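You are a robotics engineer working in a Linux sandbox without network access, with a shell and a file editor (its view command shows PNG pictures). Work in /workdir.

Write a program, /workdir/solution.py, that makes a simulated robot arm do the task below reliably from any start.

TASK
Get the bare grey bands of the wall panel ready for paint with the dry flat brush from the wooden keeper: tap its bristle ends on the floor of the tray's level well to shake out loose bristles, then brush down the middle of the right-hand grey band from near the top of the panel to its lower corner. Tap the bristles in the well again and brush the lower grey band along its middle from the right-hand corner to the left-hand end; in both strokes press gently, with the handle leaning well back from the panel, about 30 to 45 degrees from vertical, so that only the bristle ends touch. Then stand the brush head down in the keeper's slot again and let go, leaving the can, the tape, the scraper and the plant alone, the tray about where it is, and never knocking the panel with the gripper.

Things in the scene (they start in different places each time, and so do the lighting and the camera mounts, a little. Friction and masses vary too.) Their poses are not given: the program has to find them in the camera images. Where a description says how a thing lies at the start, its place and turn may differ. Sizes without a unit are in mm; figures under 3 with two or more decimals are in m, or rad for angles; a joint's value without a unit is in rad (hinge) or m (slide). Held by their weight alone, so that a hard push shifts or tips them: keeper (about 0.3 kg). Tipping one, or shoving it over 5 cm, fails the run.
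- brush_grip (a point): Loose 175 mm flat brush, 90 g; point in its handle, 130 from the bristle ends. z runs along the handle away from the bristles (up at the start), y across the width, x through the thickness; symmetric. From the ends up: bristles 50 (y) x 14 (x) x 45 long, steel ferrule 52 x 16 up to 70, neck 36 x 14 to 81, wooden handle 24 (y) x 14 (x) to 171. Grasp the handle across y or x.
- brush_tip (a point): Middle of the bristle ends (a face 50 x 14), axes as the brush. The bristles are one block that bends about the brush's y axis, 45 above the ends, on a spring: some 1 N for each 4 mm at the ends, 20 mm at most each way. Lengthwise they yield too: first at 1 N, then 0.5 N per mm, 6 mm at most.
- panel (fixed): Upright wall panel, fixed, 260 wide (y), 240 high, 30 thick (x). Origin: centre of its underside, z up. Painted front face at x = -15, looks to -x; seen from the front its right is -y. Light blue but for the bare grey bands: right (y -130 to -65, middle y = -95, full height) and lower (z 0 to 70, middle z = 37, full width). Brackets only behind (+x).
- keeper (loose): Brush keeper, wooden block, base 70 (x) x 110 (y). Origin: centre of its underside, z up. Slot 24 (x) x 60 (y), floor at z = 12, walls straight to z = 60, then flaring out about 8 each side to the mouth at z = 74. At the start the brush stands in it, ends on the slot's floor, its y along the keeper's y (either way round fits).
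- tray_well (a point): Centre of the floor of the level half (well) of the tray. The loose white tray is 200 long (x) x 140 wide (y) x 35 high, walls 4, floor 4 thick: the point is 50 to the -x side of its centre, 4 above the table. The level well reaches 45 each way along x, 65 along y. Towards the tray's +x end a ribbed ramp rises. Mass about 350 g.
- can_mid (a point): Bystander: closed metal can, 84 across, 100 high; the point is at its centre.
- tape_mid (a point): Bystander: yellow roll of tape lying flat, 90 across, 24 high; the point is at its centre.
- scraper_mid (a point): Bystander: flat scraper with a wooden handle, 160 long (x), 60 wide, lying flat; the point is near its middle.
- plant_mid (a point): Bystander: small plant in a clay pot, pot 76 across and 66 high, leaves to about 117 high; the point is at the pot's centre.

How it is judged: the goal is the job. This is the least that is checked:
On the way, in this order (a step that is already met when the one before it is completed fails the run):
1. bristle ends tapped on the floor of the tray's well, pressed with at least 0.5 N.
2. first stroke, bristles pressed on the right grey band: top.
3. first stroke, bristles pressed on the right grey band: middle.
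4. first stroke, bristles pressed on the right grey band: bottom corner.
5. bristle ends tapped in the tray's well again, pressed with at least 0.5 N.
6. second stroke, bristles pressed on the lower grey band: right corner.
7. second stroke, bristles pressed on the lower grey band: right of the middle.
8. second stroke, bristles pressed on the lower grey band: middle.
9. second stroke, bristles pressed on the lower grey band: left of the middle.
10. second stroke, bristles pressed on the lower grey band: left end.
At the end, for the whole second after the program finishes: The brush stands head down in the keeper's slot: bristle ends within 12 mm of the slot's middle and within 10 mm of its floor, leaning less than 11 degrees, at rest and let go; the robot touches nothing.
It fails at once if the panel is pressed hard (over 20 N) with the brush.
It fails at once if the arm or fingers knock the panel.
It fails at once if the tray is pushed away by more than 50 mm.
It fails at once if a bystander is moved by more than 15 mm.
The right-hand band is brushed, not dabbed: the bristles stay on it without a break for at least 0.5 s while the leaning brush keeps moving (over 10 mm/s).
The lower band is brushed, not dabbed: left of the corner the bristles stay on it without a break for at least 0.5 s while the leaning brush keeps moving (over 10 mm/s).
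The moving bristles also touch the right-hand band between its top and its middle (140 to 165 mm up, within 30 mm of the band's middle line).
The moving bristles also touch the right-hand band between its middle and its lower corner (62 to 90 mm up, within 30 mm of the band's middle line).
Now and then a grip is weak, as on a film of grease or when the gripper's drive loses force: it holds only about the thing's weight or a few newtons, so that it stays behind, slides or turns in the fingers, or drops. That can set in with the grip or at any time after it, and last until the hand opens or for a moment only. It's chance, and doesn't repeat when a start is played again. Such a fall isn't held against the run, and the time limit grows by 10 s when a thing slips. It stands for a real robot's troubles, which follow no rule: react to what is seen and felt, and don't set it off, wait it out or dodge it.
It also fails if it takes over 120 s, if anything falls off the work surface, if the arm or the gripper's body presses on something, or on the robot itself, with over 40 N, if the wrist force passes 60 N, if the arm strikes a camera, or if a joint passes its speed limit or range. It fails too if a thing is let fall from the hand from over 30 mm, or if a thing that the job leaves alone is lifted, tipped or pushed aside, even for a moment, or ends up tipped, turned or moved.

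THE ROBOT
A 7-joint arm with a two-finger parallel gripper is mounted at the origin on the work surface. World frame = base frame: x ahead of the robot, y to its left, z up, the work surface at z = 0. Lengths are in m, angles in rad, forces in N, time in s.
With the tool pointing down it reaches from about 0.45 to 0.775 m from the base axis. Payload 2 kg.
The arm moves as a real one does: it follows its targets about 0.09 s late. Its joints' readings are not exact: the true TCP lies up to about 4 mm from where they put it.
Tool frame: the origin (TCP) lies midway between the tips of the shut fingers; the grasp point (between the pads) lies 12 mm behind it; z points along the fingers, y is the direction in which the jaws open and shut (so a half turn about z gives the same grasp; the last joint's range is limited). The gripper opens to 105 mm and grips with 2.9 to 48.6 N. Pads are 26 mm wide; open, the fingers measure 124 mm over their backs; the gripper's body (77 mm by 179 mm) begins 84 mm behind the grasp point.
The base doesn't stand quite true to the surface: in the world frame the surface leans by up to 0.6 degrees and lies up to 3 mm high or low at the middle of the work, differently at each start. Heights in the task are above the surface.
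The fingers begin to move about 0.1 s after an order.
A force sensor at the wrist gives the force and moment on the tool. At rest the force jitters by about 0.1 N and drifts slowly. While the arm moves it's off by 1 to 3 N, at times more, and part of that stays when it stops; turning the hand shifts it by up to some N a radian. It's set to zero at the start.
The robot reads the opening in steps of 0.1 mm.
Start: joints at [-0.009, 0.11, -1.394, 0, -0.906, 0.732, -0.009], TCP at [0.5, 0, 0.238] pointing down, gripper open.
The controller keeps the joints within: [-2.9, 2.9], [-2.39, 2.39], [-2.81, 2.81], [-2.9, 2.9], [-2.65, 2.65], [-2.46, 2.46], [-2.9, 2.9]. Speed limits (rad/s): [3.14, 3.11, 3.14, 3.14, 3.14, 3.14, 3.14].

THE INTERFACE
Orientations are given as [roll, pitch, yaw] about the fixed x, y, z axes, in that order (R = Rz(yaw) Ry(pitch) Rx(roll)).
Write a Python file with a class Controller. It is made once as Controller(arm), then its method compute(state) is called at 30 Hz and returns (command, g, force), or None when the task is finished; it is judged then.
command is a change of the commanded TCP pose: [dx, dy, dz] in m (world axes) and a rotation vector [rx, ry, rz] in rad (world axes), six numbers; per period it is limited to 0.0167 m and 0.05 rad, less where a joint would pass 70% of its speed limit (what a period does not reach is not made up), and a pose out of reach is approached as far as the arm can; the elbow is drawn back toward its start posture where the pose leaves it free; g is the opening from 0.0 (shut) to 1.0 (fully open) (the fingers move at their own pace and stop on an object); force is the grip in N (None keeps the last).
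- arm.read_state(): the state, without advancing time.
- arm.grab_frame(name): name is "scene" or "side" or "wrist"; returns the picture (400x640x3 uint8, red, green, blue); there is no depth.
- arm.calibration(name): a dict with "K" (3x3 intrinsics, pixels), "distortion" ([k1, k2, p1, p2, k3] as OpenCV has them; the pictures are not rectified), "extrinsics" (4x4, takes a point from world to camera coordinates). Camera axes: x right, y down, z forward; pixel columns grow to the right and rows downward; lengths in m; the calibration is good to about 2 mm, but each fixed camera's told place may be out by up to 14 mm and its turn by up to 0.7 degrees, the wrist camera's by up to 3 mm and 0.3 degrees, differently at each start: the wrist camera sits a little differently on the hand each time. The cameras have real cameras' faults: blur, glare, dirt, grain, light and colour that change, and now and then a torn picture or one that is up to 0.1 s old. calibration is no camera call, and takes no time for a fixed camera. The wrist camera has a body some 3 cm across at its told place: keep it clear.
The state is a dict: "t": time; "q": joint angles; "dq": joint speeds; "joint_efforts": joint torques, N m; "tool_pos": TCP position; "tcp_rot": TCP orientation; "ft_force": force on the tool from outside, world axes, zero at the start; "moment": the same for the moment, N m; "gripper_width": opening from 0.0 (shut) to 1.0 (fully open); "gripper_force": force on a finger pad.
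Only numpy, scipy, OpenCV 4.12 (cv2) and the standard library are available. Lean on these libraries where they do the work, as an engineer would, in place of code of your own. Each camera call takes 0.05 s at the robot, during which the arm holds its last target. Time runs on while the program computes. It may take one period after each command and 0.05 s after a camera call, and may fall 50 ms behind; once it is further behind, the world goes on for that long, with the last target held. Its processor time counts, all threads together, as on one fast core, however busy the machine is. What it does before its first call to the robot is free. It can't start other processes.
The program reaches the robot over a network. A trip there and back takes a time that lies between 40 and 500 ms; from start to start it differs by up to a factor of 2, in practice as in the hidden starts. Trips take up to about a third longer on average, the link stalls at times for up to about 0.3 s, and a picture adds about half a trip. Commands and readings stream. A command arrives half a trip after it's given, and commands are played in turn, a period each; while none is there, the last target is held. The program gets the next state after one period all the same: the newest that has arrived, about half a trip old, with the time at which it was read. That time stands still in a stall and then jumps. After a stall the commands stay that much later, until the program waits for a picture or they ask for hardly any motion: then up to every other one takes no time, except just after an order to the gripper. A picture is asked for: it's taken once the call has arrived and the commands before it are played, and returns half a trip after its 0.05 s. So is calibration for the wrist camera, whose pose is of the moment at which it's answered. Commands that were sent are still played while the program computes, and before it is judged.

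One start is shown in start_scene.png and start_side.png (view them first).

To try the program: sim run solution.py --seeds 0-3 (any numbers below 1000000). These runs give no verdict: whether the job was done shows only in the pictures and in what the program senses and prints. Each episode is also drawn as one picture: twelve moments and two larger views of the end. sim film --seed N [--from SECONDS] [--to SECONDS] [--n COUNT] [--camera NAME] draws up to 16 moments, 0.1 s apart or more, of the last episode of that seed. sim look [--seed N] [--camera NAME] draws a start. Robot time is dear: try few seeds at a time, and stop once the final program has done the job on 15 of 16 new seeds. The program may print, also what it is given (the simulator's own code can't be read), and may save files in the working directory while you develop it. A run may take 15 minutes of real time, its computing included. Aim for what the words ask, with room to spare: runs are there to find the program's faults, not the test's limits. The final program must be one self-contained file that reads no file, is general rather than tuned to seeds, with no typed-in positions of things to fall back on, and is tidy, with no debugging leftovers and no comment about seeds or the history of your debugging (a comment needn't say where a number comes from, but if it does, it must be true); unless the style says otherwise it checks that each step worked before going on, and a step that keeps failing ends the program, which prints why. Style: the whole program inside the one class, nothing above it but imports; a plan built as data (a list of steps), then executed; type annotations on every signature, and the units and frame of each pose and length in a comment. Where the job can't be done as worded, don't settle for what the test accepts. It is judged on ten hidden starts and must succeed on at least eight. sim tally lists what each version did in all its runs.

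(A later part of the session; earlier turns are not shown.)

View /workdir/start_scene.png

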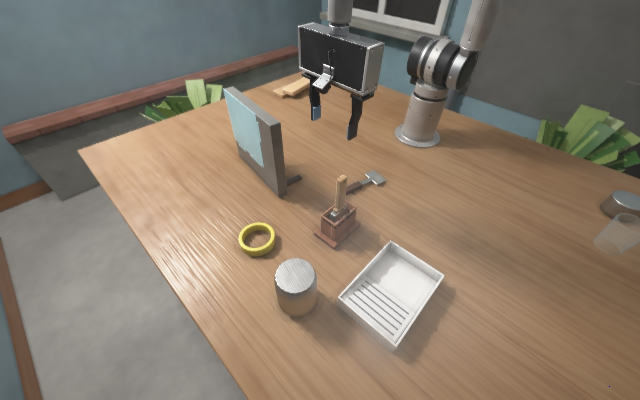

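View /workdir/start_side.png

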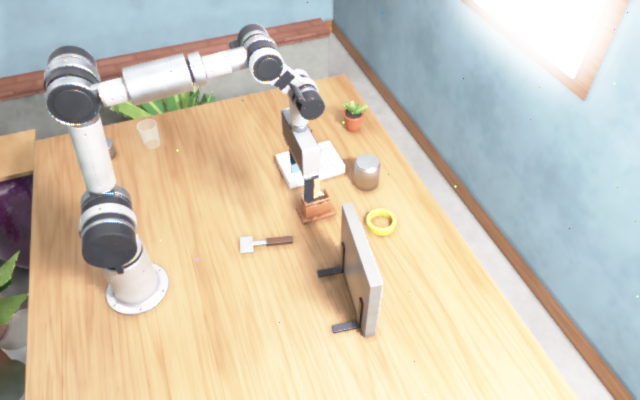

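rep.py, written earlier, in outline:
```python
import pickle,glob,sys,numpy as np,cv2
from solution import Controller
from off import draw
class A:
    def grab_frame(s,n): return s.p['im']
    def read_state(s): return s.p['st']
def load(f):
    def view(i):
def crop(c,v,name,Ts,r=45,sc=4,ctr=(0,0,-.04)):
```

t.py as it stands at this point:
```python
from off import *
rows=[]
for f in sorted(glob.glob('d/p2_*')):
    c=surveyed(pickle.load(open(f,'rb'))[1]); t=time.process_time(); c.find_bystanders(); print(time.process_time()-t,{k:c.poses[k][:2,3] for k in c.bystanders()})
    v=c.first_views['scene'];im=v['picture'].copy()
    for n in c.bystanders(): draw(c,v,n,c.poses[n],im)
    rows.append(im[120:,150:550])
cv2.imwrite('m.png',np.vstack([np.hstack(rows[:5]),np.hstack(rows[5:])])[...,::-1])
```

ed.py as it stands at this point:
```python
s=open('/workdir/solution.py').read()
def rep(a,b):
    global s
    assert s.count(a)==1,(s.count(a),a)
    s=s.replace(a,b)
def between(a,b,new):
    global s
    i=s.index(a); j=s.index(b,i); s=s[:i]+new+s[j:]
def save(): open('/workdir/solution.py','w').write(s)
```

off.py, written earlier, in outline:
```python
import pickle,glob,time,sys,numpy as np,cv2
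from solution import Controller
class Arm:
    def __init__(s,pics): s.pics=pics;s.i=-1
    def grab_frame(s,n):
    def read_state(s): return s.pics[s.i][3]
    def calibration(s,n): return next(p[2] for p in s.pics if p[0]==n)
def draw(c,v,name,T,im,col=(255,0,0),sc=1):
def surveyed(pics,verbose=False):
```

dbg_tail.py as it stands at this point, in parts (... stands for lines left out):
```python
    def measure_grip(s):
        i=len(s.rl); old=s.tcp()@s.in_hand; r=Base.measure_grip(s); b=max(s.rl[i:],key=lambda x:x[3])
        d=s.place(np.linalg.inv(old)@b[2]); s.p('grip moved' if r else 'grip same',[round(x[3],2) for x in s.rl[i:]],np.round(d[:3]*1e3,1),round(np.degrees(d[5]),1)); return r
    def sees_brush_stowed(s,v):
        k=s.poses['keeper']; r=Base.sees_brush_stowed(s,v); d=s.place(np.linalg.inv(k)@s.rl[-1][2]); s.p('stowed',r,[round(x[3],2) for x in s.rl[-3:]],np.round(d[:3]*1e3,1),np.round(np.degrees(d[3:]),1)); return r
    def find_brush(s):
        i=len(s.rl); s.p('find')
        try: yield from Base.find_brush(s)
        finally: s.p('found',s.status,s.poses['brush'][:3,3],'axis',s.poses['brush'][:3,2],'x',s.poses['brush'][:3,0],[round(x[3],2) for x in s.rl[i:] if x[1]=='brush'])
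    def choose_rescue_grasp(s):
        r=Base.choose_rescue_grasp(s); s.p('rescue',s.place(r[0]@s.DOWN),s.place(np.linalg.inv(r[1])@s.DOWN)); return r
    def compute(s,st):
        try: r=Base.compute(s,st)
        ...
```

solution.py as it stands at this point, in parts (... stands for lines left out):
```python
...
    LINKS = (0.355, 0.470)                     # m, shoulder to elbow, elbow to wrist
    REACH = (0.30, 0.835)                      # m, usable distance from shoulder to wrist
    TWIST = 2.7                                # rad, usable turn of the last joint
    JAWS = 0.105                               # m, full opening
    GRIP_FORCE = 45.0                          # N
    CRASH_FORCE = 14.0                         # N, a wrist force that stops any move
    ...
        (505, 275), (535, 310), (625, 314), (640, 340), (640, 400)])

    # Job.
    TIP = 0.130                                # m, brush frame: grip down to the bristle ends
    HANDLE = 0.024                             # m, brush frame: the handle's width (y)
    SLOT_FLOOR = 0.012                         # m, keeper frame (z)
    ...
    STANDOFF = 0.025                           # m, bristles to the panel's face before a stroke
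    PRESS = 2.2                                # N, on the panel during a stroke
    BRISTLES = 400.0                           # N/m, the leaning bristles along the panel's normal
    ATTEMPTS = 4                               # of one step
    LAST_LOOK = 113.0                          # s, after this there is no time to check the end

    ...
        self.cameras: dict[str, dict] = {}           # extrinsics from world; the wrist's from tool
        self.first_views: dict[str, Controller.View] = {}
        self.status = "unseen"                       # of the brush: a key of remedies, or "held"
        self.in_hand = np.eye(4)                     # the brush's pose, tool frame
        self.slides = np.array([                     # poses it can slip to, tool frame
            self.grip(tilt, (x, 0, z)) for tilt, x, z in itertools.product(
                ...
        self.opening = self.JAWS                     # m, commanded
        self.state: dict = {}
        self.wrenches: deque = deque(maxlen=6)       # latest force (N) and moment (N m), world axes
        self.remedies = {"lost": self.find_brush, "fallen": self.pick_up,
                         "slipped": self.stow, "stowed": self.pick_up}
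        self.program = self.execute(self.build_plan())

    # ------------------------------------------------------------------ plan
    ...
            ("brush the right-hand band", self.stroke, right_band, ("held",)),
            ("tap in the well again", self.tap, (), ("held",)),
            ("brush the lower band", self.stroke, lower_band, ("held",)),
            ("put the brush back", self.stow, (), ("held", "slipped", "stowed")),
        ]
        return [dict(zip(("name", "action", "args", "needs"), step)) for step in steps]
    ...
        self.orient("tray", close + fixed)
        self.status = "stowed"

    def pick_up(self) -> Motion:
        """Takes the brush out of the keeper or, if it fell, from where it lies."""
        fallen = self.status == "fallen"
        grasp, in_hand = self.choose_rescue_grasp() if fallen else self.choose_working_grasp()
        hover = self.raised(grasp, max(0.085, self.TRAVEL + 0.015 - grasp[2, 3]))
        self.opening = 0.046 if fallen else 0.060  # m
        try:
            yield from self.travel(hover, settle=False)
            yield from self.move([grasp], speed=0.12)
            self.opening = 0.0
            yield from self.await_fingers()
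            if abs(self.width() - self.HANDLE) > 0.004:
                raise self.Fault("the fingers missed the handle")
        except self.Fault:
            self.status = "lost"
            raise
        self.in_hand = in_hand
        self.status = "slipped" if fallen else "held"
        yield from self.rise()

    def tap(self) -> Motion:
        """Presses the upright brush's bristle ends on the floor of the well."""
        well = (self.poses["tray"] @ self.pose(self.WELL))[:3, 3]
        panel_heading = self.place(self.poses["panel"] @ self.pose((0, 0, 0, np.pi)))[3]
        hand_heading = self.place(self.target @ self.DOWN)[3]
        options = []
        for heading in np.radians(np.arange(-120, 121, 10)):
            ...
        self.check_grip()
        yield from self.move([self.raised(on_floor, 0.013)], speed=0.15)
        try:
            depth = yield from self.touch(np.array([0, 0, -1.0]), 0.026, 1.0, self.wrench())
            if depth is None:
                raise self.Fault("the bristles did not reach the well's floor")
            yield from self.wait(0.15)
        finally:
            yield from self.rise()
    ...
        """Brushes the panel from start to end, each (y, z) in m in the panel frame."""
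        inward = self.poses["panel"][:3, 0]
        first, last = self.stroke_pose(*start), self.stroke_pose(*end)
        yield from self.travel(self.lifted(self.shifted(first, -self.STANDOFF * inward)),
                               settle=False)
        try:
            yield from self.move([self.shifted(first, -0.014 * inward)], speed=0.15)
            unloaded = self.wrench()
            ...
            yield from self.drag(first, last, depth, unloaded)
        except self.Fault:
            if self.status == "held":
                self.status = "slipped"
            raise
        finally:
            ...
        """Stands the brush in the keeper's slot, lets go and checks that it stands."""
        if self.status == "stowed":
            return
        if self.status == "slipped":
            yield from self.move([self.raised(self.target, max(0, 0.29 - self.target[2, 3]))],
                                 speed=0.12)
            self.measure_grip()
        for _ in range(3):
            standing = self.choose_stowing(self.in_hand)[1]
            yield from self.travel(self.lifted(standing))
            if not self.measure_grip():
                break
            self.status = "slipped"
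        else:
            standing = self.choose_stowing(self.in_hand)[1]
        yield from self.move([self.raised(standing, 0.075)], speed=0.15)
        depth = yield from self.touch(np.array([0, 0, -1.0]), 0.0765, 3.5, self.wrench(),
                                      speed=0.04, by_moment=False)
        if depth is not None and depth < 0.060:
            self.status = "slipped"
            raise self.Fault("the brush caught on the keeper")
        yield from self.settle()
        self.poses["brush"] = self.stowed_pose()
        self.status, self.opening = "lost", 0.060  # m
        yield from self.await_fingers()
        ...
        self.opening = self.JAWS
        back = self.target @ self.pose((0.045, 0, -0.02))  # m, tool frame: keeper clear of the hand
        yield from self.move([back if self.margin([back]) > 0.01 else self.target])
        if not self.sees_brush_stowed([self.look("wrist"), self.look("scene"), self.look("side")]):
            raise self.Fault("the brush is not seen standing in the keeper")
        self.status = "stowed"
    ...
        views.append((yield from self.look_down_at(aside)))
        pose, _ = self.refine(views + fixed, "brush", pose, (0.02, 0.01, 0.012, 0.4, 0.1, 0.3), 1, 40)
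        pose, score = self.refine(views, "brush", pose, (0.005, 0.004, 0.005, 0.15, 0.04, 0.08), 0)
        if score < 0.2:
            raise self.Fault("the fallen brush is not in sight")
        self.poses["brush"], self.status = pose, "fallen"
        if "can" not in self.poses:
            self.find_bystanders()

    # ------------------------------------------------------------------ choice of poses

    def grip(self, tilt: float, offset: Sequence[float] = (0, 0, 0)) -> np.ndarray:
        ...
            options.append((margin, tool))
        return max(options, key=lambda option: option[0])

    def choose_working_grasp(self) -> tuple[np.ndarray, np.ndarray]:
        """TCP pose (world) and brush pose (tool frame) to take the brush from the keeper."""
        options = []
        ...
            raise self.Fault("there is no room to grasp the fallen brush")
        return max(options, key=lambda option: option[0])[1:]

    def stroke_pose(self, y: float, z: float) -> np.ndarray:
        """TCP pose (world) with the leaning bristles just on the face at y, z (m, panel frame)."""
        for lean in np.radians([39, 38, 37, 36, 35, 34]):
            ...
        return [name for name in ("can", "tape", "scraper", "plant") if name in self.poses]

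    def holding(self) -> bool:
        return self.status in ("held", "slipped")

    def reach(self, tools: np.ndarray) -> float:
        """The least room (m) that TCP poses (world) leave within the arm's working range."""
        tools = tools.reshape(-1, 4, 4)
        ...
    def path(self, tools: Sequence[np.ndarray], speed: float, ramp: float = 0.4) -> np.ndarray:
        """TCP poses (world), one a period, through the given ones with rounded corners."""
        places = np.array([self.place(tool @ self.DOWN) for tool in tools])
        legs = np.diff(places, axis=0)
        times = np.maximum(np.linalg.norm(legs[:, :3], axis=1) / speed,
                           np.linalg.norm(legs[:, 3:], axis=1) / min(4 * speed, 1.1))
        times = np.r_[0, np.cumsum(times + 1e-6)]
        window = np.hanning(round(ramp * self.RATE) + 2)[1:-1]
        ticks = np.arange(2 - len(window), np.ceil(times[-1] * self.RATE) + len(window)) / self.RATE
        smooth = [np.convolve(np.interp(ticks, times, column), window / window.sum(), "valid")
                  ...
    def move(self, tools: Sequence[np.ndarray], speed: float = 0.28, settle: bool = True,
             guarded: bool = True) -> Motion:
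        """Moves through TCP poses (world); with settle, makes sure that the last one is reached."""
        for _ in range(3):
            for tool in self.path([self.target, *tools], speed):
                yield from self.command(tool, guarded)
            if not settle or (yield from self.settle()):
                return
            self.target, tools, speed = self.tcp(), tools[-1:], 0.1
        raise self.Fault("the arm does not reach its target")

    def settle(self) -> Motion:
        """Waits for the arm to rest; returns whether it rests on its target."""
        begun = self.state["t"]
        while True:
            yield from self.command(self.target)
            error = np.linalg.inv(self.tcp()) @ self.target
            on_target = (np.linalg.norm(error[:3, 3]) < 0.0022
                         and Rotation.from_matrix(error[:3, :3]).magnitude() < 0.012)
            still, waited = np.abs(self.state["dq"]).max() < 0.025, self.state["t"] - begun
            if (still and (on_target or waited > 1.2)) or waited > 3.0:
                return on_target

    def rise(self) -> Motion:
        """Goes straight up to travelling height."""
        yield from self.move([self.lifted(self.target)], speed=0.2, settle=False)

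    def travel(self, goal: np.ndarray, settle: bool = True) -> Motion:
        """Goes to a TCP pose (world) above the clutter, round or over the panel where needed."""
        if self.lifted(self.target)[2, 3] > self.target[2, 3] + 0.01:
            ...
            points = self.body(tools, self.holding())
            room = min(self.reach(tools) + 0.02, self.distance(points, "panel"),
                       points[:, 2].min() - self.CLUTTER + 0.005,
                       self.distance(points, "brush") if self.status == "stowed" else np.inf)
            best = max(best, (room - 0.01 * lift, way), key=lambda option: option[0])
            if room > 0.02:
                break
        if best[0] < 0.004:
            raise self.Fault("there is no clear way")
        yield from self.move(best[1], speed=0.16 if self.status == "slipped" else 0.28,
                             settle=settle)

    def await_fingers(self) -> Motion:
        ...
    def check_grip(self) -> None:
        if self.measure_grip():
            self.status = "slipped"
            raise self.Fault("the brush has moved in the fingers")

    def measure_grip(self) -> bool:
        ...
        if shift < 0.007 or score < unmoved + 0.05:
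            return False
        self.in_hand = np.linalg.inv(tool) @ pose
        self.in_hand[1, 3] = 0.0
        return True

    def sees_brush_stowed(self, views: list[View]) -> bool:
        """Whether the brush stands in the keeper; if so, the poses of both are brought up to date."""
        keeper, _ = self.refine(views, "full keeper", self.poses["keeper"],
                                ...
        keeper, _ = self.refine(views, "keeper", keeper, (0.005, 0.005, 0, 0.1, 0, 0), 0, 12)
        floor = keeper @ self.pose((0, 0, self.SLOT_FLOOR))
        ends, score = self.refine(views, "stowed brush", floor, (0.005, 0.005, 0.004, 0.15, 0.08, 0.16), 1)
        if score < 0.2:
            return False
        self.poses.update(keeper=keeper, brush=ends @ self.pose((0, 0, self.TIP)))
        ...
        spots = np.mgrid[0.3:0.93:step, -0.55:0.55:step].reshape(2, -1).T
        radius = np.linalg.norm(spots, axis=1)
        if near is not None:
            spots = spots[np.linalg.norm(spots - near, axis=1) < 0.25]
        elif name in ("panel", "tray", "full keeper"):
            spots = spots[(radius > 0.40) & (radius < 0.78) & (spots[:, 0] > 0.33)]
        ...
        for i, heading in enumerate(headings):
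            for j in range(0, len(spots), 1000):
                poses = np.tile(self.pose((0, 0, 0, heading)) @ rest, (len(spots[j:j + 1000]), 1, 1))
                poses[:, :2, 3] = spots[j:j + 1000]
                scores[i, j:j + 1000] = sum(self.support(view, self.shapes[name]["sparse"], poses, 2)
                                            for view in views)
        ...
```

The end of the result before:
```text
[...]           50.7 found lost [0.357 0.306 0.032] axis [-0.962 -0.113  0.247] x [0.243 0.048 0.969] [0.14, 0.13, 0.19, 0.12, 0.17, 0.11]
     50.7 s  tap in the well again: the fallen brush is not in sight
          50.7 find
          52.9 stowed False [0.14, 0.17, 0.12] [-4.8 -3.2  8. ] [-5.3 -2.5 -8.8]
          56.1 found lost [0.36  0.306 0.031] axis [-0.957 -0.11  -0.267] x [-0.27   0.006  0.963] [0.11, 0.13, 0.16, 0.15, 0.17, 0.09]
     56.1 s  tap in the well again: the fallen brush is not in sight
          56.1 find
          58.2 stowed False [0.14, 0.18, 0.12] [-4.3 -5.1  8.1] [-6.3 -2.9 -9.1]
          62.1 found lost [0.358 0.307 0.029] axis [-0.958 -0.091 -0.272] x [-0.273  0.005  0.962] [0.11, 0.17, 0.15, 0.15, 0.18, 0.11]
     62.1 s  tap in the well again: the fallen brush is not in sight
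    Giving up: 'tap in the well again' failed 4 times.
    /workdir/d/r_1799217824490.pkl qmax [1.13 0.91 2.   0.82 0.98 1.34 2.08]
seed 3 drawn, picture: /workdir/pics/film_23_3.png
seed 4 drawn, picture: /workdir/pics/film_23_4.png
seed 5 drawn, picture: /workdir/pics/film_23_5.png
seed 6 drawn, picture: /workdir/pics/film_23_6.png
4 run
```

```bash
cd /workdir; cat > t.py <<'E'
from rep import *
rows=[]
for f in ('d/r_1799217809566.pkl','d/r_1799217793308.pkl','d/r_1799217824490.pkl'):
    D=pickle.load(open(f,'rb')); i=next(i for i,p in enumerate(D['pics']) if p['status']=='lost')
    rows.append(np.hstack([D['pics'][i+k]['im'] for k in (0,1,2)]))
    if '566' in f: rows.append(np.hstack([D['pics'][i+k]['im'] for k in (3,4,5)]))
cv2.imwrite('m.png',np.vstack(rows)[...,::-1])
D=pickle.load(open('d/r_1799217793308.pkl','rb'))
for l in D['log'][::6]:
    if 7<l['t']<11 or 17<l['t']<21: print(round(l['t'],1),l['q'],np.abs(l['dq']).max().round(2),(l['tool_pos']-l['target'][:3,3])*1e3)
E
python3 t.py
```

View /workdir/m.png

```text
8.8 [ 0.386  0.173 -1.152 -0.027 -0.889  0.86   0.38 ] 0.0 [0.383 1.111 1.117]
9.0 [ 0.386  0.173 -1.152 -0.027 -0.889  0.86   0.38 ] 0.0 [ 3.774 22.212 11.674]
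9.2 [ 0.386  0.173 -1.153 -0.028 -0.889  0.859  0.374] 0.11 [ 9.785 59.029 29.955]
9.3 [ 0.386  0.165 -1.166 -0.03  -0.889  0.847  0.357] 0.35 [16.247 95.709 46.77 ]
9.6 [ 0.312 -0.013 -1.41  -0.026 -0.88   0.669  0.087] 0.53 [13.418 89.462 45.645]
9.8 [ 0.216 -0.116 -1.554  0.039 -0.866  0.557 -0.166] 1.77 [ 17.371 101.986  50.679]
10.0 [ 0.015 -0.225 -1.715  0.202 -0.855  0.462 -0.571] 2.18 [14.915 98.405 49.442]
10.2 [-0.21  -0.253 -1.809  0.397 -0.854  0.444 -0.992] 2.2 [12.625 75.485 38.643]
10.4 [-0.433 -0.202 -1.845  0.573 -0.863  0.502 -1.411] 2.11 [ 9.033 40.708 27.365]
10.6 [-0.594 -0.076 -1.826  0.668 -0.88   0.588 -1.718] 0.78 [ 1.208  9.922 23.999]
10.8 [-0.618 -0.045 -1.811  0.684 -0.89   0.606 -1.775] 0.04 [ 0.726  6.508 46.979]
11.0 [-0.618 -0.043 -1.811  0.689 -0.891  0.604 -1.786] 0.11 [ 1.637  7.664 70.976]
17.2 [ 0.31  -0.48  -2.019  0.143 -0.873  0.043 -0.218] 2.21 [   1.564 -164.297   -2.749]
17.4 [ 0.557 -0.429 -1.993 -0.14  -0.856  0.033  0.222] 2.21 [   2.467 -130.674   -2.19 ]
17.6 [ 0.761 -0.347 -1.951 -0.373 -0.838  0.093  0.606] 2.21 [  1.79  -95.538  -2.475]
17.8 [ 0.882 -0.265 -1.904 -0.493 -0.822  0.154  0.822] 0.11 [  0.046 -62.997  -3.909]
18.0 [ 0.882 -0.265 -1.904 -0.497 -0.812  0.162  0.827] 0.05 [  1.289 -62.294  -2.471]
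18.2 [ 0.882 -0.265 -1.904 -0.497 -0.804  0.169  0.827] 0.04 [  1.825 -60.999  -1.574]
18.4 [ 0.882 -0.267 -1.907 -0.497 -0.796  0.175  0.827] 0.03 [  1.829 -60.958  -1.665]
18.6 [ 0.88  -0.268 -1.91  -0.497 -0.791  0.18   0.827] 0.03 [  1.75  -61.625  -2.432]
18.8 [ 0.88  -0.269 -1.912 -0.497 -0.785  0.185  0.826] 0.02 [  4.244 -56.157  -3.534]
19.0 [ 0.879 -0.27  -1.914 -0.497 -0.78   0.189  0.825] 0.03 [ 21.099 -19.476  -9.451]
19.2 [ 0.877 -0.271 -1.915 -0.497 -0.777  0.194  0.818] 0.19 [ 42.681  25.123 -16.785]
19.3 [ 0.817 -0.277 -1.88  -0.39  -0.8    0.235  0.702] 1.14 [ 53.75   54.225 -27.22 ]
19.6 [ 0.589 -0.257 -1.72  -0.119 -0.901  0.402  0.419] 1.0 [ 40.372  18.374 -15.303]
19.8 [ 0.423 -0.195 -1.603  0.011 -0.971  0.551  0.275] 0.89 [ 21.98  -22.213  -9.464]
20.0 [ 0.28  -0.111 -1.494  0.088 -1.029  0.694  0.179] 0.29 [  6.157 -61.402  -4.162]
20.2 [ 0.266 -0.1   -1.481  0.099 -1.036  0.714  0.168] 0.02 [  1.958 -63.532  -3.059]
20.4 [ 0.266 -0.099 -1.479  0.101 -1.036  0.717  0.168] 0.01 [  1.516 -62.883  -2.595]
20.6 [ 0.266 -0.098 -1.479  0.102 -1.036  0.718  0.168] 0.01 [  0.928 -62.782  -3.018]
20.8 [ 0.266 -0.098 -1.479  0.102 -1.036  0.72   0.168] 0.03 [  0.603 -62.763  -2.975]
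21.0 [ 0.267 -0.098 -1.479  0.102 -1.031  0.722  0.168] 0.01 [ 0.207 -0.102  0.091]
```

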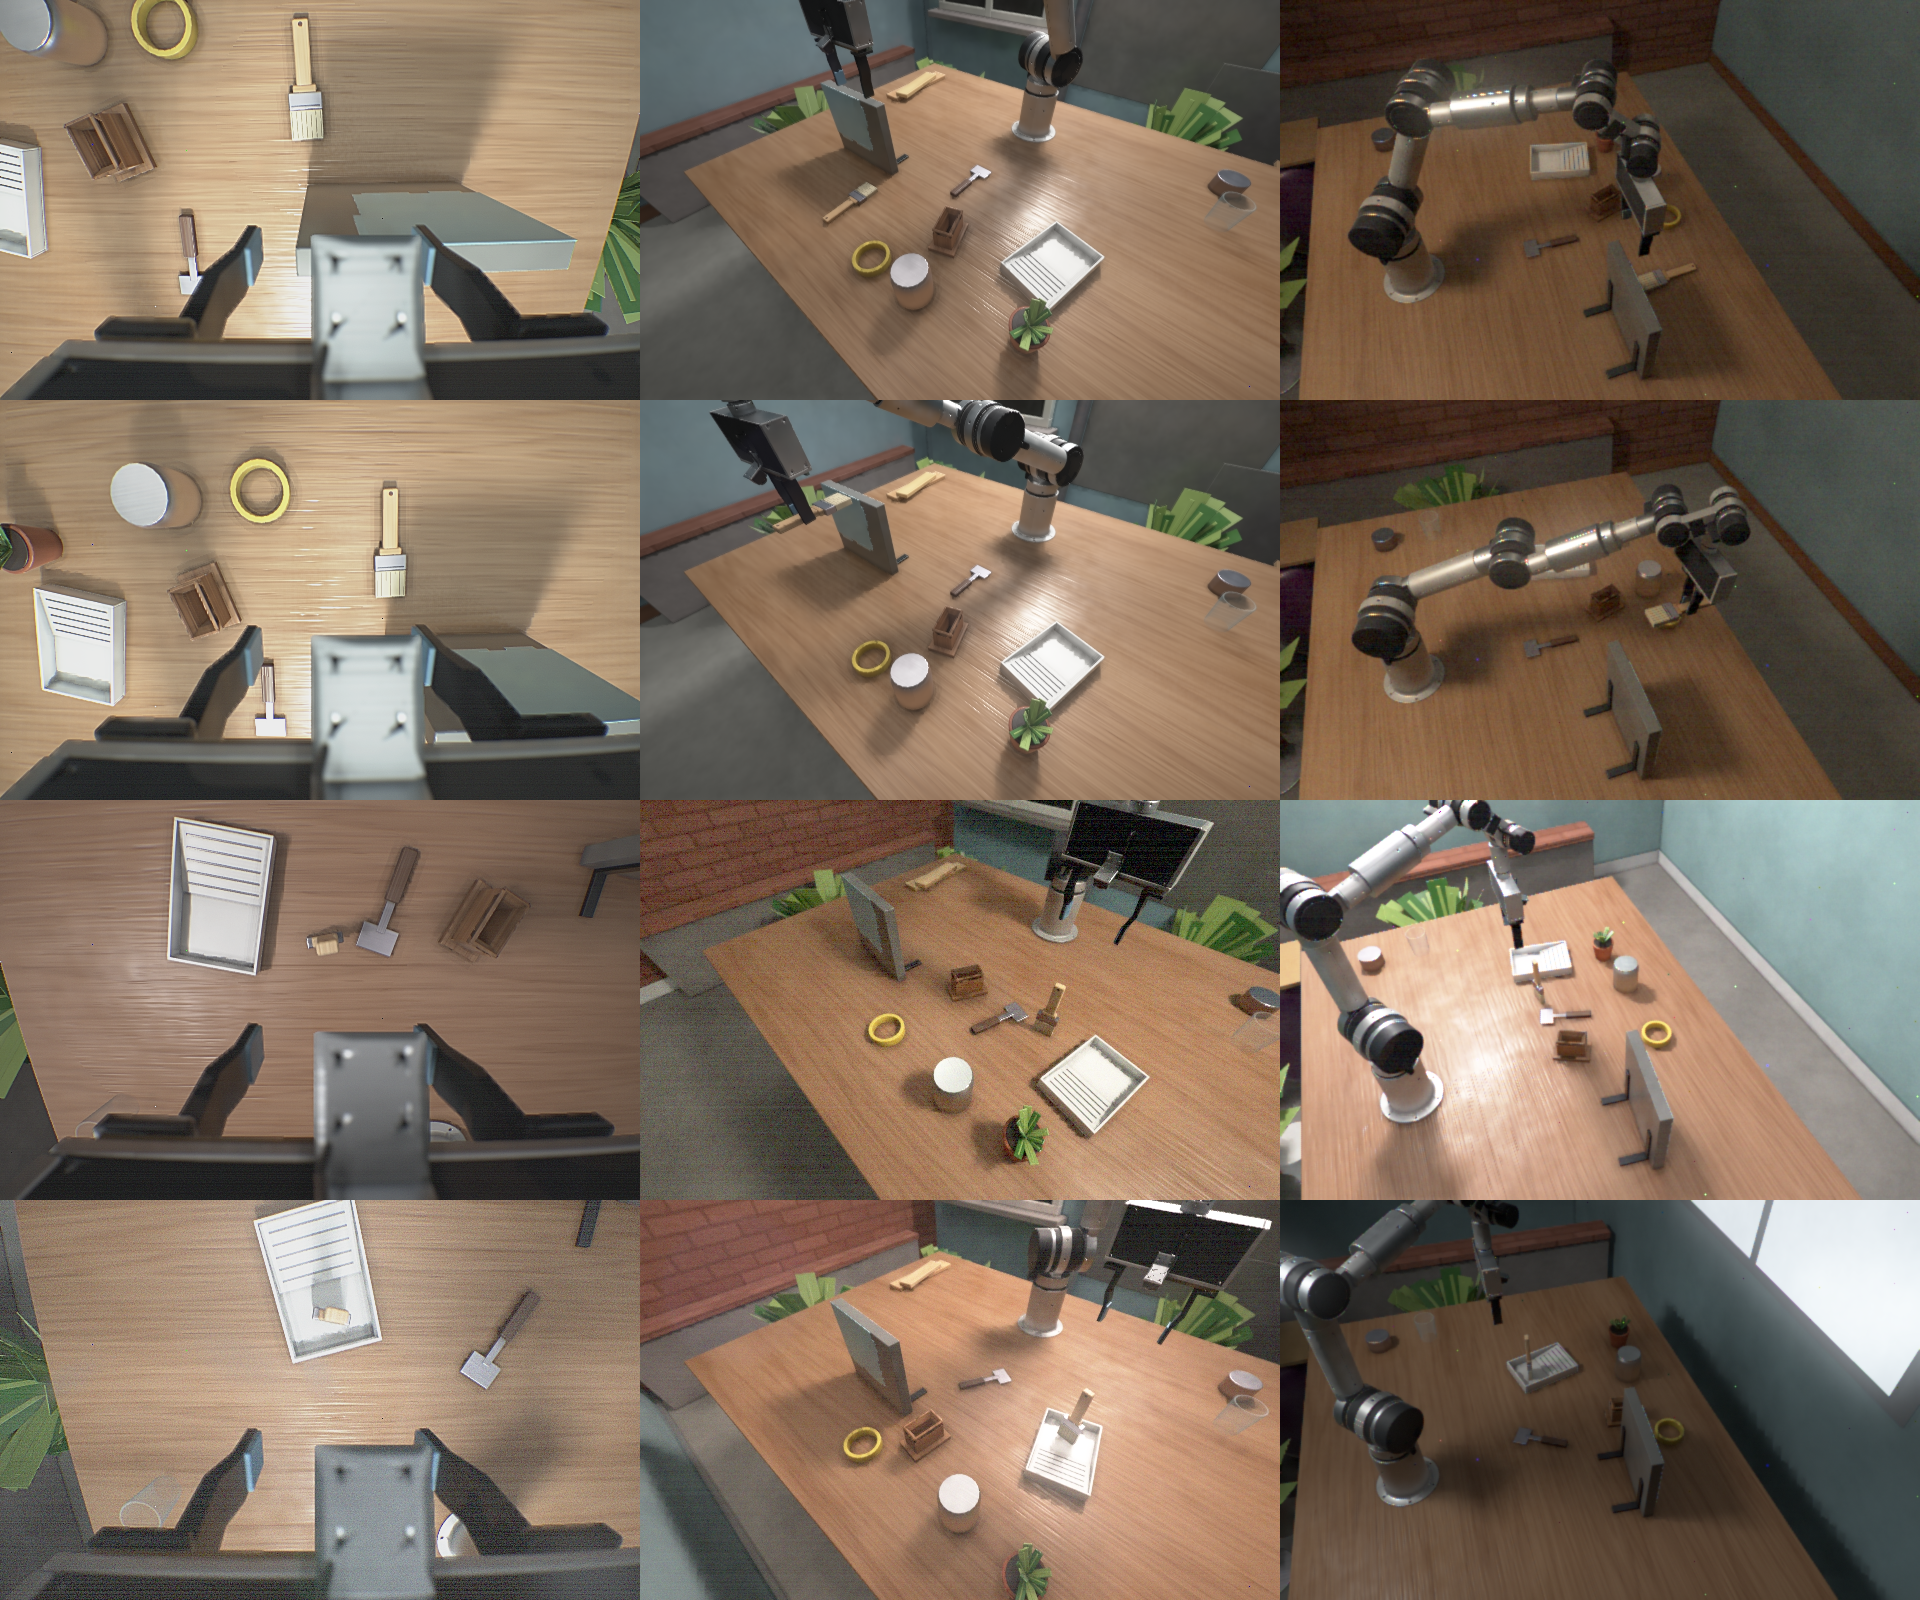

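```bash
cd /workdir; python3 - <<'E'
from ed import *
rep('''        self.remedies = {"lost": self.find_brush, "fallen": self.pick_up,
                         "slipped": self.stow, "stowed": self.pick_up}
''','''        self.remedies = {                            # state of the brush -> what leads on to "held"
            "lost": self.find_brush,                 # out of the hand, whereabouts unknown
            "fallen": self.pick_up,                  # found outside the keeper
            "slipped": self.inspect_grip,            # in the hand, perhaps no longer as gripped
            "awry": self.stow,                       # in the hand, known but unfit for the work
            "stowed": self.pick_up,                  # standing in the keeper
        }
''')
rep('''("held", "slipped", "stowed")),''','''("held", "awry", "stowed")),''')
rep('''return self.status in ("held", "slipped")''','''return self.status in ("held", "slipped", "awry")''')
rep("ATTEMPTS = 4 ","ATTEMPTS = 5 ")
between("    def pick_up(","    def tap(",'''    def pick_up(self) -> Motion:
        """Takes the brush out of the keeper or, if it fell, from where it is."""
        grasp, in_hand, fit_for_work = self.choose_grasp()
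        lying = grasp[2, 3] < 0.06
        self.opening = 0.046 if lying else 0.060  # m
        yield from self.travel(self.lifted(self.raised(grasp, 0.09)))
        try:
            yield from self.move([self.raised(grasp, 0.012 * lying)], speed=0.14)
            if lying:
                met = yield from self.touch(self.GROUNDWARD, 0.012, 4.0, self.wrench(), by_moment=False)
                yield from self.move([self.raised(self.tcp(), 0.002) if met is not None else grasp])
            self.opening = 0.0
            yield from self.await_fingers()
            if abs(self.width() - self.HANDLE) > 0.004:
                raise self.Fault("the fingers missed the handle")
        except self.Fault:
            self.status = "lost"
            raise
        self.in_hand = in_hand
        self.status = "held" if fit_for_work else "awry"
        yield from self.rise(settle=fit_for_work)
        if fit_for_work:
            self.check_grip()

''')
rep("self.touch(np.array([0, 0, -1.0]), 0.026","self.touch(self.GROUNDWARD, 0.026")
rep('''                raise self.Fault("the bristles did not reach the well's floor")
''','''                self.status = "slipped"
                raise self.Fault("the bristles did not reach the well's floor")
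''')
rep('''        yield from self.travel(self.lifted(self.shifted(first, -self.STANDOFF * inward)),
                               settle=False)
''','''        yield from self.travel(self.lifted(self.shifted(first, -self.STANDOFF * inward)))
''')
between('''        if self.status == "slipped":
            yield from self.move([self.raised''',"        yield from self.settle()\n        self.poses[\"brush\"] = self.stowed",'''        for _ in range(3):
            yield from self.travel(self.lifted(self.choose_stowing(self.in_hand)[1]))
            if not self.measure_grip():
                break
        standing = self.choose_stowing(self.in_hand)[1]
        yield from self.move([self.raised(standing, 0.075)], speed=0.15)
        depth = yield from self.touch(self.GROUNDWARD, 0.0765, 3.5, self.wrench(), speed=0.04,
                                      by_moment=False)
        if depth is not None and depth < 0.060:
            self.status = "slipped"
            yield from self.rise(settle=True)
            self.poses["keeper"] = self.refine([self.look("scene"), self.look("side")], "keeper",
                                               self.poses["keeper"], (0.02, 0.02, 0, 0.3, 0, 0), 1)[0]
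            raise self.Fault("the brush caught on the keeper")
''')
rep('''        if not self.sees_brush_stowed([self.look("wrist"), self.look("scene"), self.look("side")]):''','''        if not self.sees_brush_stowed([self.look(name) for name in ("wrist", "scene", "side")], 0.2):''')
between("    def find_brush(","    # ------------------------------------------------------------------ choice",'''    def inspect_grip(self) -> Motion:
        """Holds the brush up where the fixed cameras see it and finds how it sits in the fingers."""
        yield from self.settle()
        heights = np.linspace(max(0, 0.29 - self.target[2, 3]), 0, 6)  # m, highest first
        poses = [self.raised(self.target, height) for height in heights]
        yield from self.move([next((pose for pose in poses if self.reach(pose) > 0), self.target)],
                             speed=0.15)
        self.status = "held" if self.working_grip else "awry"
        self.measure_grip()

    def find_brush(self) -> Motion:
        """Looks for a brush that is no longer in the hand, starting where it was last known."""
        self.opening = self.JAWS
        yield from self.await_fingers()
        yield from self.settle()
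        yield from self.move([self.raised(self.target, max(0, 0.21 - self.target[2, 3]))], settle=False)
        last_known = self.poses["brush"][:3, 3]
        close = [(yield from self.look_down_at(last_known))]
        fixed = [self.look("scene"), self.look("side")]
        if self.sees_brush_stowed(close + fixed, 0.24):
            self.status = "stowed"
            return
        if "can" not in self.poses:
            self.find_bystanders()
        fixed = [self.novel(view) for view in fixed]
        views = [self.without(close[0], ("panel", "keeper"))] + fixed
        pose, score = None, -np.inf
        for lean in np.radians([90, 0, 72, 22, 48, 104]):  # from upright; the likeliest first
            height = 0.010 * np.sin(lean) + 0.085 * abs(np.cos(lean))  # m, of its middle
            rest = self.pose((0, 0, height, 0, 0, lean)) @ self.pose((0, 0, self.TIP - 0.085))
            fit = self.search(views, "brush", 0.009, 10, rest, last_known[:2],
                              (0.025, 0.012, 0.012, 0.3, 0.12, 0.25))
            pose, score = max((pose, score), fit, key=lambda found: found[1])
            if score > 0.3:
                break
        self.poses["brush"] = pose
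        aside = pose[:3, 3] + (0, 0.10 if self.target[1, 3] < pose[1, 3] else -0.10, 0)
        close.append((yield from self.look_down_at(aside)))
        pose, _ = self.refine(close + fixed, "brush", pose, (0.02, 0.01, 0.012, 0.4, 0.1, 0.2), 1, 40)
        pose, score = self.refine(close + fixed, "brush", pose, (0.005,) * 3 + (0.15, 0.04, 0.06), 0)
        if score < 0.2:
            raise self.Fault("the fallen brush is not in sight")
        self.poses["brush"], self.status = pose, "fallen"

''')
rep('''        self.in_hand = np.eye(4)  ''','''        self.working_grip = False                    # whether the grip suits the strokes
        self.in_hand = np.eye(4)  ''')
rep('''        self.in_hand = in_hand
        self.status = "held"''','''        self.in_hand, self.working_grip = in_hand, fit_for_work
        self.status = "held"''')
rep('''        self.in_hand[1, 3] = 0.0
''','''        self.in_hand[1, 3] = 0.0
        self.status, self.working_grip = "awry", False
''')
rep('''            self.status = "slipped"
            raise self.Fault("the brush has moved''','''            raise self.Fault("the brush has moved''')
rep("def sees_brush_stowed(self, views: list[View]) -> bool:","def sees_brush_stowed(self, views: list[View], least_score: float) -> bool:")
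rep("        if score < 0.2:\n            return False","        if score < least_score:\n            return False")
between("    def choose_working_grasp(","    def stroke_pose(",'''    def choose_grasp(self) -> tuple[np.ndarray, np.ndarray, bool]:
        """The TCP pose (world), the brush's pose (tool frame) and whether that suits the strokes.

        An upright brush gets a working grip if there is room; else any that takes it to the keeper.
        """
        upright = self.poses["brush"][2, 2] > 0.9
        surface = np.mean([self.poses[name][2, 3] for name in ("panel", "tray", "keeper")])
        floor = max(surface, self.poses["brush"][2, 3] - 0.03)  # m, world: under the handle
        self.poses["tray walls"] = self.poses["tray"]
        things = ["keeper", "tray walls", *self.bystanders()]
        working = np.radians([41, 37, 33] if upright else []), (0,), True
        rescue = np.radians(np.arange(-90, 91, 10)), (0, -0.022, 0.018), False
        for tilts, offsets, fit_for_work in (working, rescue):
            options = []
            for tilt in tilts:
                stowing = self.choose_stowing(self.grip(tilt))[0]
                for turn, along in itertools.product((0, np.pi), offsets):
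                    brush = self.poses["brush"] @ self.pose((0, 0, 0, turn))
                    tool = brush @ np.linalg.inv(self.grip(tilt, (0, 0, along)))
                    if stowing < 0 or tool[2, 2] > -0.6:
                        continue
                    lowest = tool[2, 3] - 0.013 * abs(tool[2, 0]) - 0.032 * abs(tool[2, 1])
                    tool = self.raised(tool, max(0, floor + 0.002 - lowest))
                    way_up = [self.raised(tool, z) for z in (0, 0.04, 0.09, 0.14)]
                    margin = min(self.margin(way_up, things), stowing)
                    awkward = 0.006 * abs(tilt - 0.72 * fit_for_work) + 0.1 * abs(along)  # m
                    if margin > 0:
                        worth = min(margin, 0.015) + 0.004 * margin - awkward
                        options.append((worth, tool, np.linalg.inv(tool) @ brush, fit_for_work))
            if options:
                return max(options, key=lambda option: option[0])[1:]
        raise self.Fault("there is no room to grasp the brush")

''')
between("    def reach(","    def body(",'''    def posture(self, tools: np.ndarray) -> dict[str, np.ndarray]:
        """Roughly how the arm stands at TCP poses (world): points in m, world; angles in rad."""
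        tools = tools.reshape(-1, 4, 4)
        wrist = tools[:, :3, 3] - self.WRIST_BACK * tools[:, :3, 2] - self.SHOULDER
        distance = np.linalg.norm(wrist, axis=1)
        upper, lower = self.LINKS
        bend = np.arccos(np.clip((upper ** 2 + distance ** 2 - lower ** 2) / (2 * upper * distance), -1, 1))
        azimuth, pitch = np.arctan2(wrist[:, 1], wrist[:, 0]), np.arccos(wrist[:, 2] / distance) - bend
        elbow = upper * np.c_[np.cos(azimuth) * np.sin(pitch), np.sin(azimuth) * np.sin(pitch), np.cos(pitch)]
        hinge = np.einsum("ni,nij->nj", np.cross(wrist - elbow, tools[:, :3, 2]), tools[:, :3, :3])
        forearm = np.vstack([self.SHOULDER + elbow + share * (wrist - elbow) for share in (0.3, 0.55, 0.8)])
        return {"distance": distance, "azimuth": azimuth, "bend": bend, "forearm": forearm,
                "twist": np.arctan2(hinge[:, 0], hinge[:, 1]),       # of the last joint
                "kink": np.linalg.norm(hinge, axis=1) / lower}       # 0 with the wrist straight

    def reach(self, tools: np.ndarray) -> float:
        """The least room (m) that TCP poses (world) leave within the arm's working range."""
        arm = self.posture(tools)
        return float(min(arm["distance"].min() - self.REACH[0], self.REACH[1] - arm["distance"].max(),
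                         0.2 * (self.TWIST - np.abs(arm["twist"]).max()),
                         0.25 * (arm["kink"].min() - 0.3),
                         self.distance(arm["forearm"], "panel") - 0.08))

''')
between("        legs = np.diff(places","        window = np.hanning",'''        places = np.vstack([np.linspace(*leg, 13) for leg in zip(places, places[1:])])
        legs = np.diff(places, axis=0)
        arm = self.posture(self.pose(places) @ self.DOWN)
        joints = np.unwrap([1.3 * arm["azimuth"], 1.2 * arm["bend"], arm["twist"]])
        times = np.max([np.linalg.norm(legs[:, :3], axis=1) / speed,
                        np.linalg.norm(legs[:, 3:], axis=1) / min(4 * speed, 1.1),
                        np.abs(np.diff(joints)).max(axis=0) / self.JOINT_SPEED], axis=0)
        times = np.r_[0, np.cumsum(times + 1e-6)]
''')
rep('''    JAWS = 0.105 ''','''    JOINT_SPEED = 1.3                          # rad/s, well below where commands are cut short
    JAWS = 0.105 ''')
rep('''    TIP = 0.130  ''','''    GROUNDWARD = np.array([0.0, 0.0, -1.0])    # world
    TIP = 0.130  ''')
rep("            self.target, tools, speed = self.tcp(), tools[-1:], 0.1","            tools, speed = tools[-1:], 0.1")
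rep('''"""Waits for the arm to rest; returns whether it rests on its target."""''','''"""Waits for the arm to rest; returns whether on its target, else takes its pose as target."""''')
rep('''                return on_target''','''                self.target = self.target if on_target else self.tcp()
                return on_target''')
rep("def rise(self) ->","def rise(self, settle: bool = False) ->")
rep("speed=0.2, settle=False)\n\n    def travel(self, goal: np.ndarray, settle: bool = True)","speed=0.2, settle=settle)\n\n    def travel(self, goal: np.ndarray)")
rep('''self.distance(points, "brush") if self.status == "stowed" else np.inf)''','''np.inf if self.holding() or self.status == "lost" else self.distance(points, "brush"))''')
rep('''speed=0.16 if self.status == "slipped" else 0.28,
                             settle=settle)''','''speed=0.2 if self.status == "awry" else 0.28)''')
rep("poses[:, :2, 3] = spots[j:j + 1000]","poses[:, :2, 3] += spots[j:j + 1000]")
rep("near, axis=1) < 0.25]","near, axis=1) < 0.23]")
save()
s=open('dbg_tail.py').read()
s=s.replace("choose_rescue_grasp","choose_grasp").replace("'rescue',","'grasp',r[2],").replace("def sees_brush_stowed(s,v):","def sees_brush_stowed(s,v,m):").replace("Base.sees_brush_stowed(s,v)","Base.sees_brush_stowed(s,v,m)")
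open('dbg_tail.py','w').write(s)
E
cat > mock.py <<'E'
# kinematics-only test of the planning on measured layouts with random falls
import pickle,glob,os,sys,time,numpy as np,collections
from scipy.spatial.transform import Rotation as Ro
from solution import Controller as C
np.set_printoptions(precision=3,suppress=True,linewidth=200)
if not os.path.exists('d/lay.pkl'):
    from off import surveyed
    L=[]
    for f in sorted(glob.glob('d/p2_*')):
        c=surveyed(pickle.load(open(f,'rb'))[1]); c.find_bystanders(); L.append(c.poses)
    pickle.dump(L,open('d/lay.pkl','wb'))
L=pickle.load(open('d/lay.pkl','rb'))
class M(C):
    def setst(s):
        s.state=dict(t=s.state.get('t',0)+1/30,tool_pos=s.target[:3,3],tcp_rot=Ro.from_matrix(s.target[:3,:3]).as_euler('xyz'),dq=np.zeros(7),gripper_width=max(s.opening,.024)/.105)
    def wrench(s,n=0): return np.zeros(6)
    def measure_grip(s): return False
    def look(s,n): return None
    def sees_brush_stowed(s,*a): return True
    def pressure(s,*a): return 2.2
    def go(s,g):
        for _ in g: s.setst(); s.minreach=min(s.minreach,s.reach(s.target))
    def touch(s,d,span,*a,**k):
        s.target=s.shifted(s.target,d*(span if 'by_moment' in k else span/2)); yield 0; return None if 'by_moment' in k else span/2
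c=M(None); rng=np.random.default_rng(0); res=collections.Counter()
def reset(P,tool):
    c.poses=dict(P); c.target=tool; c.state={}; c.opening=.105; c.setst(); c.minreach=9
if sys.argv[1]=='n':
  for i in range(120):
    while True:
        pol=lambda r0,r1,a0,a1:(lambda r,a:(r*np.cos(a),r*np.sin(a),0))(rng.uniform(r0,r1),np.radians(rng.uniform(a0,a1)))
        P=dict(panel=c.pose((*pol(.56,.68,-42,-14),np.pi+rng.uniform(-.27,.2))),keeper=c.pose((*pol(.46,.68,-5,37),np.pi/2+rng.uniform(-.55,.55))),tray=c.pose((*pol(.48,.71,3,39),rng.uniform(-.35,.35))))
        c.poses=P
        if c.distance(P['keeper'][None,:3,3],'panel')>.095 and c.distance(P['tray'][None,:3,3],'panel')>.12 and c.distance(P['keeper'][None,:3,3],'tray')>.06: break
    P['brush']=c.stowed_pose(); reset(P,c.pose((.51,.2,.32))@c.DOWN); c.status='stowed'
    try:
        for st in c.build_plan()[1:]: c.go(st['action'](*st['args']))
        res['ok']+=1
        if c.minreach<-.008: print('reach',round(c.minreach,3),{k:c.place(P[k])[[0,1,3]] for k in P})
    except C.Fault as e: res[st['name']+str(e)]+=1; print(st['name'],e,{k:c.place(P[k])[[0,1,3]] for k in P})
else:
  for P in L:
    for i in range(12):
        kind=['panel','table','stand'][i%3]; c.poses=P
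        while True:
            if kind=='panel': B=P['panel']@c.pose((-rng.uniform(.02,.12),rng.uniform(-.12,.1),.012,np.pi+rng.normal()*.25,0,np.pi/2))@c.pose((0,0,.13))
            else: B=c.pose((rng.uniform(.42,.72),rng.uniform(-.1,.35),.01,rng.uniform(-3.14,3.14),0,np.pi/2*(kind=='table')))@c.pose((0,0,.045 if kind=='table' else .12))
            pts=c.apply(B,c.shapes['brush']['sparse'])
            if min(c.distance(pts,n) for n in('panel','tray','keeper','can','tape','plant','scraper'))>.002: break
        reset(P,c.pose((.6,-.1,.29))@c.DOWN); c.poses['brush']=B; c.status='fallen'
        try:
            c.go(c.look_down_at(B[:3,3]))
            while c.status!='held': stg=c.status; c.go(c.remedies[c.status]())
            stg='tap'; c.go(c.tap()); res[kind,'ok']+=1
        except C.Fault as e: res[kind,stg,str(e)]+=1; print(kind,stg,e,B[:3,3],B[:3,2],'r',np.hypot(*B[:2,3]).round(3),c.place(c.target@c.DOWN))
print(*res.items(),sep='\n')
E
export OMP_NUM_THREADS=1; python3 mock.py f > f.txt 2>&1 & python3 mock.py n; wait; cat f.txt
```

```text
reach -0.01 {'panel': array([ 0.632, -0.241,  2.926]), 'keeper': array([0.575, 0.337, 1.509]), 'tray': array([ 0.578,  0.042, -0.198]), 'brush': array([0.575, 0.337, 1.509])}
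('ok', 120)
/workdir/mock.py:53: UserWarning: Gimbal lock detected. Setting third angle to zero since it is not possible to uniquely determine all angles.
  while c.status!='held': stg=c.status; c.go(c.remedies[c.status]())
panel fallen there is no room to grasp the brush [ 0.797 -0.413  0.006] [ 0.992 -0.123  0.   ] r 0.897 [ 0.623 -0.361  0.29  -0.     0.     0.   ]
table fallen there is no room to grasp the brush [0.56  0.074 0.01 ] [-1.     0.019  0.   ] r 0.564 [ 0.475  0.074  0.29  -0.     0.     0.   ]
panel fallen there is no room to grasp the brush [ 0.785 -0.336  0.006] [ 0.999 -0.044  0.   ] r 0.854 [ 0.649 -0.312  0.29  -0.     0.     0.   ]
panel fallen there is no room to grasp the brush [ 0.748 -0.262  0.008] [ 0.843 -0.537  0.   ] r 0.793 [ 0.663 -0.262  0.29  -0.     0.     0.   ]
panel fallen there is no room to grasp the brush [ 0.841 -0.283  0.011] [0.989 0.146 0.   ] r 0.887 [ 0.674 -0.253  0.29  -0.     0.     0.   ]
panel fallen there is no room to grasp the brush [ 0.808 -0.363  0.011] [ 0.998 -0.056  0.   ] r 0.886 [ 0.643 -0.323  0.29  -0.     0.     0.   ]
panel fallen there is no room to grasp the brush [ 0.819 -0.423  0.011] [ 0.708 -0.706  0.   ] r 0.922 [ 0.624 -0.36   0.29  -0.     0.     0.   ]
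panel fallen there is no room to grasp the brush [ 0.808 -0.331  0.011] [0.994 0.106 0.   ] r 0.873 [ 0.654 -0.3    0.29  -0.     0.     0.   ]
panel fallen there is no room to grasp the brush [ 0.732 -0.391  0.012] [0.984 0.181 0.   ] r 0.829 [ 0.616 -0.372  0.29  -0.     0.     0.   ]
table fallen there is no room to grasp the brush [ 0.705 -0.019  0.01 ] [0.332 0.943 0.   ] r 0.705 [ 0.62  -0.019  0.29  -0.     0.     0.   ]
panel stowed there is no clear way [ 0.71  -0.293  0.012] [0.995 0.098 0.   ] r 0.768 [ 0.606  0.095  0.193 -1.249  0.    -1.571]
panel stowed there is no clear way [ 0.677 -0.399  0.012] [ 0.998 -0.063  0.   ] r 0.786 [ 0.606  0.095  0.193 -1.249  0.    -1.571]
table fallen there is no room to grasp the brush [0.574 0.155 0.01 ] [-0.894 -0.448  0.   ] r 0.594 [ 0.489  0.155  0.29  -0.     0.     0.   ]
panel fallen there is no room to grasp the brush [ 0.776 -0.44   0.012] [ 0.999 -0.04   0.   ] r 0.892 [ 0.608 -0.386  0.29  -0.     0.     0.   ]
table fallen there is no room to grasp the brush [0.443 0.297 0.01 ] [-0.827 -0.562  0.   ] r 0.534 [ 0.358  0.297  0.29  -0.     0.     0.   ]
panel stowed there is no clear way [ 0.709 -0.27   0.015] [ 0.969 -0.246  0.   ] r 0.759 [ 0.452  0.235  0.197 -1.187  0.    -1.571]
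table fallen there is no room to grasp the brush [0.605 0.375 0.01 ] [0.21  0.978 0.   ] r 0.712 [ 0.52   0.375  0.29  -0.     0.     0.   ]
panel stowed there is no clear way [ 0.762 -0.171  0.015] [ 0.972 -0.237  0.   ] r 0.781 [ 0.452  0.235  0.197 -1.187  0.    -1.571]
table fallen there is no room to grasp the brush [0.688 0.243 0.01 ] [ 0.803 -0.596  0.   ] r 0.73 [ 0.603  0.243  0.29  -0.     0.     0.   ]
panel stowed there is no clear way [ 0.721 -0.249  0.015] [ 0.909 -0.418  0.   ] r 0.762 [ 0.452  0.235  0.197 -1.187  0.    -1.571]
table fallen there is no room to grasp the brush [ 0.641 -0.032  0.01 ] [-0.707  0.707  0.   ] r 0.642 [ 0.556 -0.032  0.29  -0.     0.     0.   ]
panel fallen there is no room to grasp the brush [ 0.806 -0.228  0.014] [0.929 0.369 0.   ] r 0.838 [ 0.686 -0.217  0.29  -0.     0.     0.   ]
panel fallen there is no room to grasp the brush [ 0.803 -0.165  0.014] [1.    0.011 0.   ] r 0.82 [ 0.702 -0.162  0.29  -0.     0.     0.   ]
panel fallen there is no room to grasp the brush [ 0.874 -0.145  0.014] [0.995 0.105 0.   ] r 0.886 [ 0.708 -0.13   0.29  -0.     0.     0.   ]
panel fallen there is no room to grasp the brush [ 0.849 -0.123  0.014] [0.92  0.392 0.   ] r 0.858 [ 0.711 -0.115  0.29  -0.     0.     0.   ]
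panel fallen there is no room to grasp the brush [ 0.792 -0.282  0.016] [ 0.906 -0.423  0.   ] r 0.841 [ 0.669 -0.267  0.29  -0.     0.     0.   ]
table awry there is no clear way [0.572 0.    0.01 ] [0.517 0.856 0.   ] r 0.572 [ 0.57  -0.003  0.153 -2.114  0.    -0.349]
panel fallen there is no room to grasp the brush [ 0.797 -0.285  0.016] [ 0.995 -0.1    0.   ] r 0.846 [ 0.668 -0.267  0.29  -0.     0.     0.   ]
table fallen there is no room to grasp the brush [0.57  0.065 0.01 ] [-0.171 -0.985  0.   ] r 0.574 [ 0.485  0.065  0.29  -0.     0.     0.   ]
panel fallen there is no room to grasp the brush [ 0.802 -0.126  0.016] [0.977 0.213 0.   ] r 0.812 [ 0.709 -0.125  0.29  -0.     0.     0.   ]
table fallen there is no room to grasp the brush [ 0.547 -0.034  0.01 ] [ 0.276 -0.961  0.   ] r 0.548 [ 0.462 -0.034  0.29  -0.     0.     0.   ]
panel fallen there is no room to grasp the brush [ 0.77  -0.207  0.016] [0.999 0.054 0.   ] r 0.798 [ 0.685 -0.207  0.29  -0.     0.     0.   ]
table fallen there is no room to grasp the brush [0.723 0.304 0.01 ] [0.998 0.063 0.   ] r 0.784 [ 0.638  0.304  0.29  -0.     0.     0.   ]
panel fallen there is no room to grasp the brush [ 0.816 -0.215  0.014] [ 0.974 -0.225  0.   ] r 0.844 [ 0.691 -0.203  0.29  -0.     0.     0.   ]
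panel fallen there is no room to grasp the brush [ 0.796 -0.278  0.014] [ 1.    -0.025  0.   ] r 0.843 [ 0.671 -0.262  0.29  -0.     0.     0.   ]
panel awry there is no clear way [ 0.779 -0.218  0.014] [0.931 0.366 0.   ] r 0.809 [ 0.759 -0.226  0.145 -2.767  0.     0.   ]
panel awry there is no clear way [ 0.75  -0.276  0.014] [0.963 0.271 0.   ] r 0.799 [ 0.75  -0.276  0.145 -2.867  0.    -0.   ]
panel awry there is no clear way [ 0.614 -0.431  0.012] [ 0.992 -0.124  0.   ] r 0.75 [ 0.614 -0.431  0.145 -0.124  0.     0.   ]
(('panel', 'ok'), 13)
(('table', 'ok'), 29)
(('stand', 'ok'), 40)
(('panel', 'fallen', 'there is no room to grasp the brush'), 19)
(('table', 'fallen', 'there is no room to grasp the brush'), 10)
(('panel', 'stowed', 'there is no clear way'), 5)
(('table', 'awry', 'there is no clear way'), 1)
(('panel', 'awry', 'there is no clear way'), 3)
```

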